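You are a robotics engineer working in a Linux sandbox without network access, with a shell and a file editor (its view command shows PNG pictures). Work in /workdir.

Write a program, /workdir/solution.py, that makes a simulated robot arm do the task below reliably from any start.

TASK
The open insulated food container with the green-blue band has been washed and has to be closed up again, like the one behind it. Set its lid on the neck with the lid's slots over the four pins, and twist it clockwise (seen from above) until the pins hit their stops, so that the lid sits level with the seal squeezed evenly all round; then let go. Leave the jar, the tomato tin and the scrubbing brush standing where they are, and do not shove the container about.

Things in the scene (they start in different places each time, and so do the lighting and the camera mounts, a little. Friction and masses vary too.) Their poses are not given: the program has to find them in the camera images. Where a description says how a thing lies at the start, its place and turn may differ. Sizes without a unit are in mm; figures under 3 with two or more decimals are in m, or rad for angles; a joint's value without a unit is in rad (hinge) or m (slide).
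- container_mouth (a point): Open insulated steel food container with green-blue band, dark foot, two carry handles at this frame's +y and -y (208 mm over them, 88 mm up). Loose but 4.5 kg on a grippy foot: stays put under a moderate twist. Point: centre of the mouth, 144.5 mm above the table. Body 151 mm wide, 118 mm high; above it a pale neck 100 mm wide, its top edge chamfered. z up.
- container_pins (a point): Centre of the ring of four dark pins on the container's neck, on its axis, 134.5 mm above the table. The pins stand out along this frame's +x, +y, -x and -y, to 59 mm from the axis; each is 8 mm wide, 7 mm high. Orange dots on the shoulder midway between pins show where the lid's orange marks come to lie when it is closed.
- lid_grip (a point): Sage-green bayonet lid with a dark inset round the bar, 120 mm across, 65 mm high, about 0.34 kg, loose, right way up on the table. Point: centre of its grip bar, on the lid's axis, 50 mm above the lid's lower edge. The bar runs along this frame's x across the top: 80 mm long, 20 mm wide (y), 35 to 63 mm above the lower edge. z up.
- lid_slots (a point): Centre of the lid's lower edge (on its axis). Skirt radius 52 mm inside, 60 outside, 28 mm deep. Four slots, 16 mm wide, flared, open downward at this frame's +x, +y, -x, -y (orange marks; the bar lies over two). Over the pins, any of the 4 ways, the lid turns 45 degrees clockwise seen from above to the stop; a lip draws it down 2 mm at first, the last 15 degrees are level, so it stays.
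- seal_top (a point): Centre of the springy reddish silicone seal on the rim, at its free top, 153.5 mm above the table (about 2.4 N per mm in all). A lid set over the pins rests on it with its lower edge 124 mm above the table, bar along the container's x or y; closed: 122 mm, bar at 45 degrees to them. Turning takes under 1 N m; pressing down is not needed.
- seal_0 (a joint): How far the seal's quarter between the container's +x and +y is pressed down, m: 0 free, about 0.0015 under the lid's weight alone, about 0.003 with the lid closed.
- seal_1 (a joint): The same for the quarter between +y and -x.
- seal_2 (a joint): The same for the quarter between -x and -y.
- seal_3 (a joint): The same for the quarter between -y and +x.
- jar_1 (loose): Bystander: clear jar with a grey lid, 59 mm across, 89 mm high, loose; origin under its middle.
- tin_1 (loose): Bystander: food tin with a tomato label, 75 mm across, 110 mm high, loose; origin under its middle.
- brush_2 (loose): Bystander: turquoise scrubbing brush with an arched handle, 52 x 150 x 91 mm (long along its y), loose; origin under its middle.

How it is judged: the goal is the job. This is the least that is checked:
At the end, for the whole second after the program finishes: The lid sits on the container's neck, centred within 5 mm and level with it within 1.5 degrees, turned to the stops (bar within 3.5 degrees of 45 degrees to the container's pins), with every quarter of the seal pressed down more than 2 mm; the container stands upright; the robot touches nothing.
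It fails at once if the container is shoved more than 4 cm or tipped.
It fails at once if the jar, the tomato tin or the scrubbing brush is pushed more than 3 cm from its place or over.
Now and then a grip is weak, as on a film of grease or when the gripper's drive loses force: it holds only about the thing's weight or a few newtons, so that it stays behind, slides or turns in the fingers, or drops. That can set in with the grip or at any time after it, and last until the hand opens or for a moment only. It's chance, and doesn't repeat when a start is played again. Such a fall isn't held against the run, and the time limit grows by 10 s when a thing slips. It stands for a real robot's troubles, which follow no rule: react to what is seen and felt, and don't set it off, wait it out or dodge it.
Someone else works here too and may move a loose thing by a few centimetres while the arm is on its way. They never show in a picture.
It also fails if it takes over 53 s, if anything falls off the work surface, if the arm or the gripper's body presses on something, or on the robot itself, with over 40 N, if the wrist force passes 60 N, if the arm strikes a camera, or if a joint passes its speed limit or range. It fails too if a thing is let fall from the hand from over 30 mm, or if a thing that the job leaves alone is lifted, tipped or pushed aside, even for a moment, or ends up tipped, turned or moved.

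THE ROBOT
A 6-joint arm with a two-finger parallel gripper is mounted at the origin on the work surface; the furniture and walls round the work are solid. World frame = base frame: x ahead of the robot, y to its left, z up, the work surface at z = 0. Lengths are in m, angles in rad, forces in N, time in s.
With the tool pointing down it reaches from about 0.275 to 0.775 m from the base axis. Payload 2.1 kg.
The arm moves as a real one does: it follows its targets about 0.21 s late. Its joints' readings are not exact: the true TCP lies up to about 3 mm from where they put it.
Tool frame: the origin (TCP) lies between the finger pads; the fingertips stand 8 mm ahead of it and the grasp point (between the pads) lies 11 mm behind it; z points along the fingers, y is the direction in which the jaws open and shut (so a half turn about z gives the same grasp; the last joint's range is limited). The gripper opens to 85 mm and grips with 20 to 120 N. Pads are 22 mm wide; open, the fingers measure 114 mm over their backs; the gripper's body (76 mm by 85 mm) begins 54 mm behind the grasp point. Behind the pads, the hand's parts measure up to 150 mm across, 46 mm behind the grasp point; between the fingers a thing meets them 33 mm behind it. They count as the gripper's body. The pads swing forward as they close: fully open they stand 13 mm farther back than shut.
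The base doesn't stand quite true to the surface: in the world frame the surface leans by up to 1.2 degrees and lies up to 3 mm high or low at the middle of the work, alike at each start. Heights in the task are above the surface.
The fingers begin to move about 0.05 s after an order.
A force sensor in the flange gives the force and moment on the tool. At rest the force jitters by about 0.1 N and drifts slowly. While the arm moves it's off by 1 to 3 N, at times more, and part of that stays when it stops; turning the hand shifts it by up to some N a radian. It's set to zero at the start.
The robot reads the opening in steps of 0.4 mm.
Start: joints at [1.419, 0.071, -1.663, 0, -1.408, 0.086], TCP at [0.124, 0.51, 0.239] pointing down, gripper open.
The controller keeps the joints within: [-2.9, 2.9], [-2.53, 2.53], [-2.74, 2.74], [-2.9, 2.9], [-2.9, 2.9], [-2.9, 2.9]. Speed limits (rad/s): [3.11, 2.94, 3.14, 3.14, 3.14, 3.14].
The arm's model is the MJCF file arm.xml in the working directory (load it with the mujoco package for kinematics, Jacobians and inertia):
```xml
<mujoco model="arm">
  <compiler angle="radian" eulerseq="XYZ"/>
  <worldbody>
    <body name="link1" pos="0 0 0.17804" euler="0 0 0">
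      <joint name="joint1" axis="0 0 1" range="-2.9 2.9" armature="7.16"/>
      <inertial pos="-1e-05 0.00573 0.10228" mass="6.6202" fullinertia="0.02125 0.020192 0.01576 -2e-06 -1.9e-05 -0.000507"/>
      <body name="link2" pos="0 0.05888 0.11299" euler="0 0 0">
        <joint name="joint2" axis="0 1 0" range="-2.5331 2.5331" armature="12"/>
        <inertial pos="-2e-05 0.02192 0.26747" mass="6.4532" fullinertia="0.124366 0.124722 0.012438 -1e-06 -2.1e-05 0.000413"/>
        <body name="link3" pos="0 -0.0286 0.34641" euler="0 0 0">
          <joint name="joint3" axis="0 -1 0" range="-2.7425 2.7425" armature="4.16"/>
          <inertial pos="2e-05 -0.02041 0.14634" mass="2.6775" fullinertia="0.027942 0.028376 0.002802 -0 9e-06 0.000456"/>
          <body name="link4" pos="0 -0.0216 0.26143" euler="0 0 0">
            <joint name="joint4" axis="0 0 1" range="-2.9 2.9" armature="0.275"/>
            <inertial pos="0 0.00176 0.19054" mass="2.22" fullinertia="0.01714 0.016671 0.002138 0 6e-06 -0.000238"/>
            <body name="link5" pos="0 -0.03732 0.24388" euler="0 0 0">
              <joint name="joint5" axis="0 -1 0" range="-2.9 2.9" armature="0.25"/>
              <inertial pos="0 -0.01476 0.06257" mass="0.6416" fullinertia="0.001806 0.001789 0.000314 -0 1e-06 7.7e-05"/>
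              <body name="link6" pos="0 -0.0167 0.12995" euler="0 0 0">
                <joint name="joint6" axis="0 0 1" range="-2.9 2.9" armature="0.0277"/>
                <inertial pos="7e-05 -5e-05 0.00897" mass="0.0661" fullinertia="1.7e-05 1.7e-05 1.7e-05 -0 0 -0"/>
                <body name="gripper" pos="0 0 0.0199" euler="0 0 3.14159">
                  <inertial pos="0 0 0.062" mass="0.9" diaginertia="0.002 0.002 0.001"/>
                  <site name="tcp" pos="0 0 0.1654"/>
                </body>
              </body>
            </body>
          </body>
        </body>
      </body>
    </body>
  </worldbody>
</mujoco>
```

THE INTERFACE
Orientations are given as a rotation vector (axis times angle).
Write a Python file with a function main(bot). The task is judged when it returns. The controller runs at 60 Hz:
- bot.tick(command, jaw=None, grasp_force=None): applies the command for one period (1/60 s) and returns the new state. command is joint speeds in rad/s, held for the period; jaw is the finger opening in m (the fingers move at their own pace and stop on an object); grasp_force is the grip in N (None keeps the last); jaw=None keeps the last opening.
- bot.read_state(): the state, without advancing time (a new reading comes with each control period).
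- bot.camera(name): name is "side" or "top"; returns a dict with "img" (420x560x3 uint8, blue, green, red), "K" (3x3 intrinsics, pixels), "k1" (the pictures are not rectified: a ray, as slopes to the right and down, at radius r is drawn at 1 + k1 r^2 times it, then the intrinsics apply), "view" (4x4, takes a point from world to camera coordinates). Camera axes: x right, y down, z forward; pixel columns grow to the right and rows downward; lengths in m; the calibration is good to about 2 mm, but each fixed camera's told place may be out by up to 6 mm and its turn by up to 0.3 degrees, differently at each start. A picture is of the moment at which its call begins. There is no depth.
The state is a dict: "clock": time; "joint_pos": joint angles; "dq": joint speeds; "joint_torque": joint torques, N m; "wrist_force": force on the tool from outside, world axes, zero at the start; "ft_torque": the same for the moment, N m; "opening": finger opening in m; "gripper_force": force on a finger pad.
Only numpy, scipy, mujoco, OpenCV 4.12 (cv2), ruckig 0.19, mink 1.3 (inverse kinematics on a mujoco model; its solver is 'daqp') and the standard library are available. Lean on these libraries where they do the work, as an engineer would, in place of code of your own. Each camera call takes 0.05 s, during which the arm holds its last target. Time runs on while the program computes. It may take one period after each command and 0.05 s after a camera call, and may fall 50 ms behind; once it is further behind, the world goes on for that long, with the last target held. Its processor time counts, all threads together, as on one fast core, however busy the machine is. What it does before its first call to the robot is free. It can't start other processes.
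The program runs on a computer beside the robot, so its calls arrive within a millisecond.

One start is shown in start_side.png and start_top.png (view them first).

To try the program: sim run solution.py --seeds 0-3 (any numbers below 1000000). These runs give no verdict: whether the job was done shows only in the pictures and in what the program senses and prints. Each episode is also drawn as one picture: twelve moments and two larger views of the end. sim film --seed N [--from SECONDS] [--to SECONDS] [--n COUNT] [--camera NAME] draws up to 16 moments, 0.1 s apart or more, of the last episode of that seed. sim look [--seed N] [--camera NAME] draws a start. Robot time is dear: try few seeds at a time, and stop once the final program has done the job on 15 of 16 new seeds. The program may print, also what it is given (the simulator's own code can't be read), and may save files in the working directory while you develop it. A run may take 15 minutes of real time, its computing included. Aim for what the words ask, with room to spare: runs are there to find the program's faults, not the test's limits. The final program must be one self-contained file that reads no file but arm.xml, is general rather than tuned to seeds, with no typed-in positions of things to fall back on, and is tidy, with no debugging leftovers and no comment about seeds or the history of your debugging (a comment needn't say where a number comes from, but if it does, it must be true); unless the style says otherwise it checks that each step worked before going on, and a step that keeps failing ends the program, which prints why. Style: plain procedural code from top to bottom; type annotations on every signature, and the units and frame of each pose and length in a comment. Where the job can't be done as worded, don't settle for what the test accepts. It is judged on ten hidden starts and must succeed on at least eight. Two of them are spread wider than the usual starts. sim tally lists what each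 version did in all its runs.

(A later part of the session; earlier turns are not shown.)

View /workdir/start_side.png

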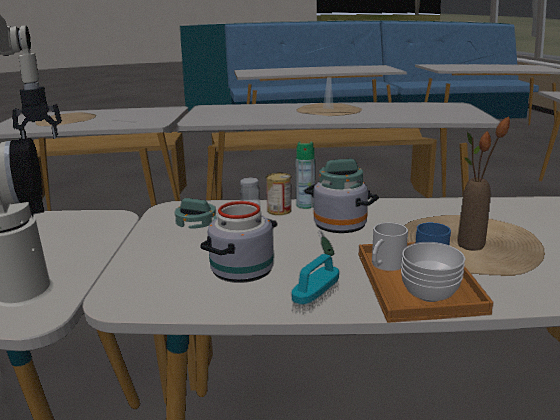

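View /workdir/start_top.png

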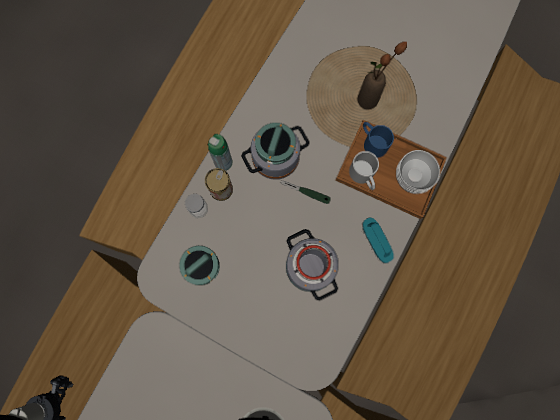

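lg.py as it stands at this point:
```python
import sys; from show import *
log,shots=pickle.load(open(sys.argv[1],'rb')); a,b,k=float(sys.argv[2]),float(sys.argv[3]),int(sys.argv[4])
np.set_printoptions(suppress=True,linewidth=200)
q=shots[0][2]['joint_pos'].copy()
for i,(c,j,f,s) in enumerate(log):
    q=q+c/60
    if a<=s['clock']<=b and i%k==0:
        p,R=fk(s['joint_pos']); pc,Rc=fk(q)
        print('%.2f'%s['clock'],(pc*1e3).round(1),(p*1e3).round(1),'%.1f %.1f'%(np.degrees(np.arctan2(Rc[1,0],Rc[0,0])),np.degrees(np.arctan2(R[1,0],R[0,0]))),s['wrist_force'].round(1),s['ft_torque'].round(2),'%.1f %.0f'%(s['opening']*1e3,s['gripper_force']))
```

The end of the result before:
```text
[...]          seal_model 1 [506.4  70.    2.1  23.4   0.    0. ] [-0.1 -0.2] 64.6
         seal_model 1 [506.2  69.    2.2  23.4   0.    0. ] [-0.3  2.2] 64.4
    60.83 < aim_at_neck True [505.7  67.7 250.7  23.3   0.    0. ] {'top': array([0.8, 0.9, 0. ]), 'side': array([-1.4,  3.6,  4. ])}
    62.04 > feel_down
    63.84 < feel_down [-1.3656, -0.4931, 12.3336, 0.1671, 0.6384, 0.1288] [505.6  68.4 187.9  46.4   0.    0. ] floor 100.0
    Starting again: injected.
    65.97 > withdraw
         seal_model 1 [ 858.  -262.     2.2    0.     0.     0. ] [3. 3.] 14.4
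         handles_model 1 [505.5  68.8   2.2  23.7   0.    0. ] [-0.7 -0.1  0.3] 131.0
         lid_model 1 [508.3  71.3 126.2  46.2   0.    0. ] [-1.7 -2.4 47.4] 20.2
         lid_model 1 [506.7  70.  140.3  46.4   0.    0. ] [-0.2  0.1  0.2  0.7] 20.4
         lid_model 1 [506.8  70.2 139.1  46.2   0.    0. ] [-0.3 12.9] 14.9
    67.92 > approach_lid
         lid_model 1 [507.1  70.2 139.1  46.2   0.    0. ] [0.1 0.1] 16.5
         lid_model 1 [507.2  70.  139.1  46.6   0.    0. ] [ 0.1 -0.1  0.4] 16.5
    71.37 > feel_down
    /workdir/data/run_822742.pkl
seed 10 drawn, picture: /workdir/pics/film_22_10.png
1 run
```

```bash
cd /workdir; python lg.py data/run_822742.pkl 23.9 26 5;echo;  python lg.py data/run_822742.pkl 39 41 5; echo; python lg.py data/run_822742.pkl 54.2 55.8 5; sim film --seed 10 --from 24 --to 26.2 --n 12 --camera side
```

```text
23.92 [456.9 -97.8  46.7] [457.2 -97.8  40.8] -104.1 -104.1 [ 5.1 -1.3 -0.2] [ 0.03  0.09 -0.12] 50.1 0
24.00 [456.9 -97.8  47.5] [456.4 -97.7  42.2] -104.1 -104.1 [ 4.5 -1.1 -0.1] [ 0.03  0.09 -0.11] 50.1 0
24.08 [456.9 -97.8  47.5] [456.4 -97.7  44.6] -104.1 -104.1 [ 4.5 -1.5 -0.2] [ 0.03  0.09 -0.11] 50.1 0
24.17 [456.9 -97.8  47.5] [456.9 -97.8  46.5] -104.1 -104.1 [ 5.  -1.4 -0.5] [-0.    0.08 -0.11] 50.1 0
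24.25 [456.9 -97.8  47.5] [457.1 -97.8  47.3] -104.1 -104.1 [ 4.9 -1.3 -0.6] [ 0.02  0.09 -0.11] 46.4 0
24.33 [456.9 -97.8  47.5] [457.1 -97.8  47.5] -104.1 -104.1 [ 5.  -1.6 -0.7] [ 0.01  0.09 -0.11] 34.3 0
24.42 [456.9 -97.8  47.5] [457.  -97.8  47.5] -104.1 -104.1 [ 4.8 -1.2 -0.4] [ 0.01  0.09 -0.12] 21.9 0
24.50 [456.9 -97.8  47.5] [457.2 -97.8  48.1] -104.1 -104.1 [ 5.5 -1.6  1. ] [ 0.06  0.16 -0.12] 18.1 98
24.58 [456.9 -97.8  47.5] [457.2 -97.8  48.1] -104.1 -104.1 [ 5.4 -1.5  0.6] [ 0.06  0.22 -0.11] 18.1 98
24.67 [456.9 -97.8  47.5] [457.2 -97.8  48.2] -104.1 -104.1 [ 3.6 -1.1  4.1] [ 0.19  0.76 -0.12] 18.1 98
24.75 [456.9 -97.8  47.5] [457.2 -97.8  48.1] -104.1 -104.1 [ 4.4 -1.4 -0.2] [ 0.12  0.45 -0.12] 19.6 23
24.83 [456.9 -97.8  47.9] [457.2 -97.8  48.1] -104.1 -104.1 [ 4.3 -1.3  0. ] [ 0.1   0.44 -0.11] 19.6 19
24.92 [456.9 -97.8  52. ] [457.2 -97.8  48.1] -104.1 -104.1 [ 4.2 -1.2 -0.2] [ 0.1   0.43 -0.12] 19.6 19
25.00 [456.9 -97.8  63.7] [457.1 -97.8  48.7] -104.1 -104.1 [ 5.2 -1.3 -2.1] [ 0.04  0.09 -0.12] 19.6 18
25.08 [456.8 -97.8  83.3] [456.  -97.7  52.5] -104.1 -104.1 [ 4.9 -1.3 -3.2] [ 0.02  0.11 -0.11] 19.6 16
25.17 [456.8 -97.8 107.5] [455.9 -97.7  62.9] -104.1 -104.1 [ 3.2 -1.1 -2.3] [ 0.07  0.23 -0.08] 19.6 11
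25.25 [456.8 -97.8 132.5] [456.5 -97.7  80. ] -104.1 -104.1 [ 4.  -1.9 -1.3] [ 0.02  0.08 -0.1 ] 12.8 0
25.33 [456.8 -97.8 157.5] [457.4 -97.8 101.7] -104.1 -104.1 [ 4.3 -1.7 -0.9] [ 0.02  0.08 -0.1 ] 0.8 0
25.42 [456.8 -97.8 182.5] [458.  -97.9 125.4] -104.1 -104.1 [ 4.3 -1.6 -0.6] [ 0.01  0.07 -0.1 ] 0.0 0
25.50 [456.8 -97.8 207.3] [458.2 -97.9 149.9] -104.1 -104.1 [ 4.4 -2.   1.1] [ 0.02  0.08 -0.1 ] 0.0 0
25.58 [456.9 -97.8 228.7] [458.3 -98.  174.7] -104.1 -104.1 [ 4.8 -1.4 -0.5] [ 0.02  0.09 -0.09] 0.0 0
25.67 [456.9 -97.8 242.9] [458.5 -98.  198.8] -104.1 -104.1 [ 3.6 -1.1 -0.6] [ 0.    0.07 -0.1 ] 0.0 0
25.75 [456.9 -97.8 249. ] [458.6 -98.  219.9] -104.1 -104.1 [ 3.5 -2.1  0.2] [ 0.02  0.07 -0.09] 0.0 0
25.83 [456.9 -97.8 250. ] [458.5 -98.  235.3] -104.1 -104.1 [ 5.4 -0.6  1. ] [ 0.01  0.09 -0.12] 0.0 0
25.92 [456.9 -97.8 250. ] [458.1 -97.9 243.9] -104.0 -104.1 [ 4.2 -1.4  1. ] [ 0.02  0.09 -0.11] 0.0 0
26.00 [456.7 -97.8 250. ] [457.5 -97.8 247.3] -103.3 -104.1 [ 5.1 -1.1  0.5] [ 0.03  0.11 -0.13] 0.0 0

39.03 [455.7 -97.3  47.5] [455.1 -97.2  43.1] 75.3 75.3 [-0.4 -0.  -0.6] [ 0.01  0.01 -0.01] 50.1 0
39.12 [455.7 -97.3  47.5] [455.5 -97.2  45.5] 75.3 75.3 [-1.2  0.2  0.2] [-0.02 -0.03 -0.03] 50.1 0
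39.20 [455.7 -97.3  47.5] [455.9 -97.3  47. ] 75.3 75.3 [-1.3 -0.1  0.5] [-0.01 -0.03 -0.04] 50.1 0
39.28 [455.7 -97.3  47.5] [455.9 -97.3  47.4] 75.3 75.3 [-1.3 -0.3  0. ] [-0.   -0.02 -0.04] 41.8 0
39.37 [455.7 -97.3  47.5] [455.9 -97.3  47.5] 75.3 75.3 [-1.   0.4  0.1] [-0.   -0.02 -0.04] 29.4 0
39.45 [455.7 -97.3  47.5] [456.  -97.3  47.9] 75.3 75.4 [-2.8 -0.2 14.1] [0.12 0.84 0.11] 18.1 99
39.53 [455.7 -97.3  47.5] [456.1 -97.3  48.1] 75.3 75.4 [-1.   0.3  0.9] [ 0.06  0.1  -0.03] 18.1 98
39.62 [455.7 -97.3  47.5] [456.1 -97.3  48.1] 75.3 75.4 [-2.5 -0.5  3.6] [-0.02  0.57  0.03] 18.1 98
39.70 [455.7 -97.3  47.5] [456.  -97.3  48.1] 75.3 75.4 [-2.3  0.3  0.2] [ 0.08  0.37 -0.03] 19.6 31
39.78 [455.7 -97.3  47.5] [456.  -97.3  48.1] 75.3 75.3 [-1.9  0.3 -0.6] [ 0.07  0.29 -0.03] 19.6 15
39.87 [455.7 -97.3  48.9] [456.  -97.3  48.1] 75.3 75.3 [-2.   0.3 -0.6] [ 0.07  0.29 -0.03] 19.6 14
39.95 [455.7 -97.3  55.7] [456.1 -97.3  48.2] 75.3 75.3 [-2.1  0.5 -1.2] [ 0.05  0.28 -0.02] 19.6 14
40.03 [455.7 -97.3  70.7] [455.5 -97.3  49.6] 75.3 75.3 [-0.7 -0.4 -2.7] [ 0.04  0.01 -0.05] 19.6 13
40.12 [455.7 -97.3  92.7] [454.7 -97.2  55.8] 75.3 75.3 [ 0.6 -1.3 -1.9] [0.02 0.03 0.01] 19.6 10
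40.20 [455.7 -97.3 117.5] [454.9 -97.2  69.1] 75.3 75.3 [-1.7 -0.7 -1.7] [ 0.07  0.1  -0.04] 19.6 10
40.28 [455.7 -97.3 142.5] [455.7 -97.3  88.3] 75.3 75.3 [ 0.7 -1.1 -0.3] [ 0.02  0.01 -0.  ] 7.5 0
40.37 [455.7 -97.3 167.5] [456.5 -97.4 111. ] 75.3 75.3 [ 0.4 -1.  -0.1] [ 0.03  0.   -0.02] 0.0 0
40.45 [455.7 -97.3 192.5] [456.9 -97.4 135.2] 75.3 75.3 [-0.8 -0.5  0.7] [ 0.03 -0.   -0.03] 0.0 0
40.53 [455.7 -97.3 216.5] [457.1 -97.4 159.8] 75.3 75.3 [ 0.4 -1.7  0.2] [ 0.01 -0.   -0.02] 0.0 0
40.62 [455.7 -97.3 235.4] [457.2 -97.5 184.5] 75.3 75.3 [-0.7  0.9  0.1] [ 0.01 -0.   -0.01] 0.0 0
40.70 [455.7 -97.3 246.2] [457.4 -97.5 207.7] 75.3 75.3 [-0.6 -0.   1.3] [ 0.   -0.01 -0.03] 0.0 0
40.78 [455.7 -97.3 249.7] [457.4 -97.5 226.8] 75.3 75.3 [-0.9 -0.2  0.8] [ 0.02  0.   -0.03] 0.0 0
40.87 [455.7 -97.3 250. ] [457.3 -97.5 239.6] 75.3 75.3 [-0.6 -0.7  0.1] [ 0.05  0.01 -0.02] 0.0 0
40.95 [455.7 -97.3 250. ] [456.7 -97.4 245.7] 75.1 75.3 [-0.3  0.2 -0.2] [ 0.02  0.02 -0.01] 0.0 0

54.27 [454.7 -97.   47.5] [454.9 -97.   46.8] -105.0 -105.0 [ 5.2 -0.5 -0.1] [ 0.    0.09 -0.13] 50.1 0
54.35 [454.7 -97.   47.5] [455.  -97.   47.4] -105.0 -105.0 [ 4.5 -0.6 -0.4] [ 0.01  0.09 -0.12] 44.1 0
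54.43 [454.7 -97.   47.5] [454.9 -97.   47.5] -105.0 -105.0 [ 4.3 -1.2 -0.5] [ 0.    0.08 -0.13] 31.7 0
54.52 [454.7 -97.   47.5] [454.9 -97.   47.6] -105.0 -105.0 [ 4.7 -0.2 19.2] [0.4  0.51 0.03] 19.6 30
54.60 [454.7 -97.   47.5] [455.1 -97.   48.2] -105.0 -105.0 [ 4.2 -0.9  1.2] [ 0.1   0.33 -0.09] 18.1 98
54.68 [454.7 -97.   47.5] [455.1 -97.   48.1] -105.0 -105.0 [ 4.4 -1.2  1.3] [ 0.1   0.32 -0.1 ] 18.1 98
54.77 [454.7 -97.   47.5] [455.1 -97.   48.1] -105.0 -105.0 [ 4.4 -1.1  1.3] [ 0.1   0.33 -0.1 ] 18.1 98
54.85 [454.7 -97.   47.5] [455.1 -97.   48.1] -105.0 -105.0 [ 4.2 -1.   1.1] [ 0.09  0.33 -0.09] 18.1 98
54.93 [454.7 -97.   48.3] [455.1 -97.   48.1] -105.0 -105.0 [ 3.8 -1.1  1.5] [ 0.09  0.4  -0.09] 18.1 98
55.02 [454.7 -97.   53.7] [455.1 -97.   48.2] -105.0 -105.0 [ 3.8 -1.1  0.4] [ 0.09  0.45 -0.09] 18.1 98
55.10 [454.7 -97.   67. ] [454.8 -97.   49. ] -105.0 -105.0 [ 4.7 -1.3 -4.1] [ 0.02  0.05 -0.11] 18.1 98
55.18 [454.7 -97.   87.9] [453.5 -96.8  53.8] -105.0 -105.0 [ 3.6 -2.6 -4.7] [ 0.06  0.12 -0.09] 18.1 98
55.27 [454.7 -97.  112.5] [453.6 -96.8  65.7] -105.0 -105.0 [ 4.7 -1.6 -3.7] [ 0.05  0.1  -0.1 ] 18.1 98
55.35 [454.7 -97.  137.5] [454.4 -96.9  83.8] -105.0 -105.0 [ 5.2 -1.3 -4.6] [ 0.03  0.1  -0.11] 18.1 98
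55.43 [454.7 -97.  162.5] [455.1 -97.  106. ] -105.0 -105.0 [ 4.4 -1.4 -5.2] [ 0.02  0.07 -0.1 ] 18.1 98
55.52 [454.7 -97.  187.5] [455.6 -97.1 130. ] -105.0 -105.0 [ 4.5 -1.7 -2.8] [ 0.04  0.1  -0.1 ] 18.1 98
55.60 [454.7 -97.  212. ] [455.9 -97.1 154.5] -105.0 -105.0 [ 4.1 -1.5 -2.7] [ 0.04  0.1  -0.11] 18.1 98
55.68 [454.7 -97.  232.2] [456.  -97.1 179.3] -105.0 -105.0 [ 4.2 -1.3 -3.1] [ 0.04  0.1  -0.1 ] 18.1 98
55.77 [454.7 -97.  244.7] [456.1 -97.1 203. ] -105.0 -105.0 [ 3.3 -1.5 -2.4] [ 0.02  0.09 -0.1 ] 18.1 98
picture: /workdir/pics/part_1_10.png
```

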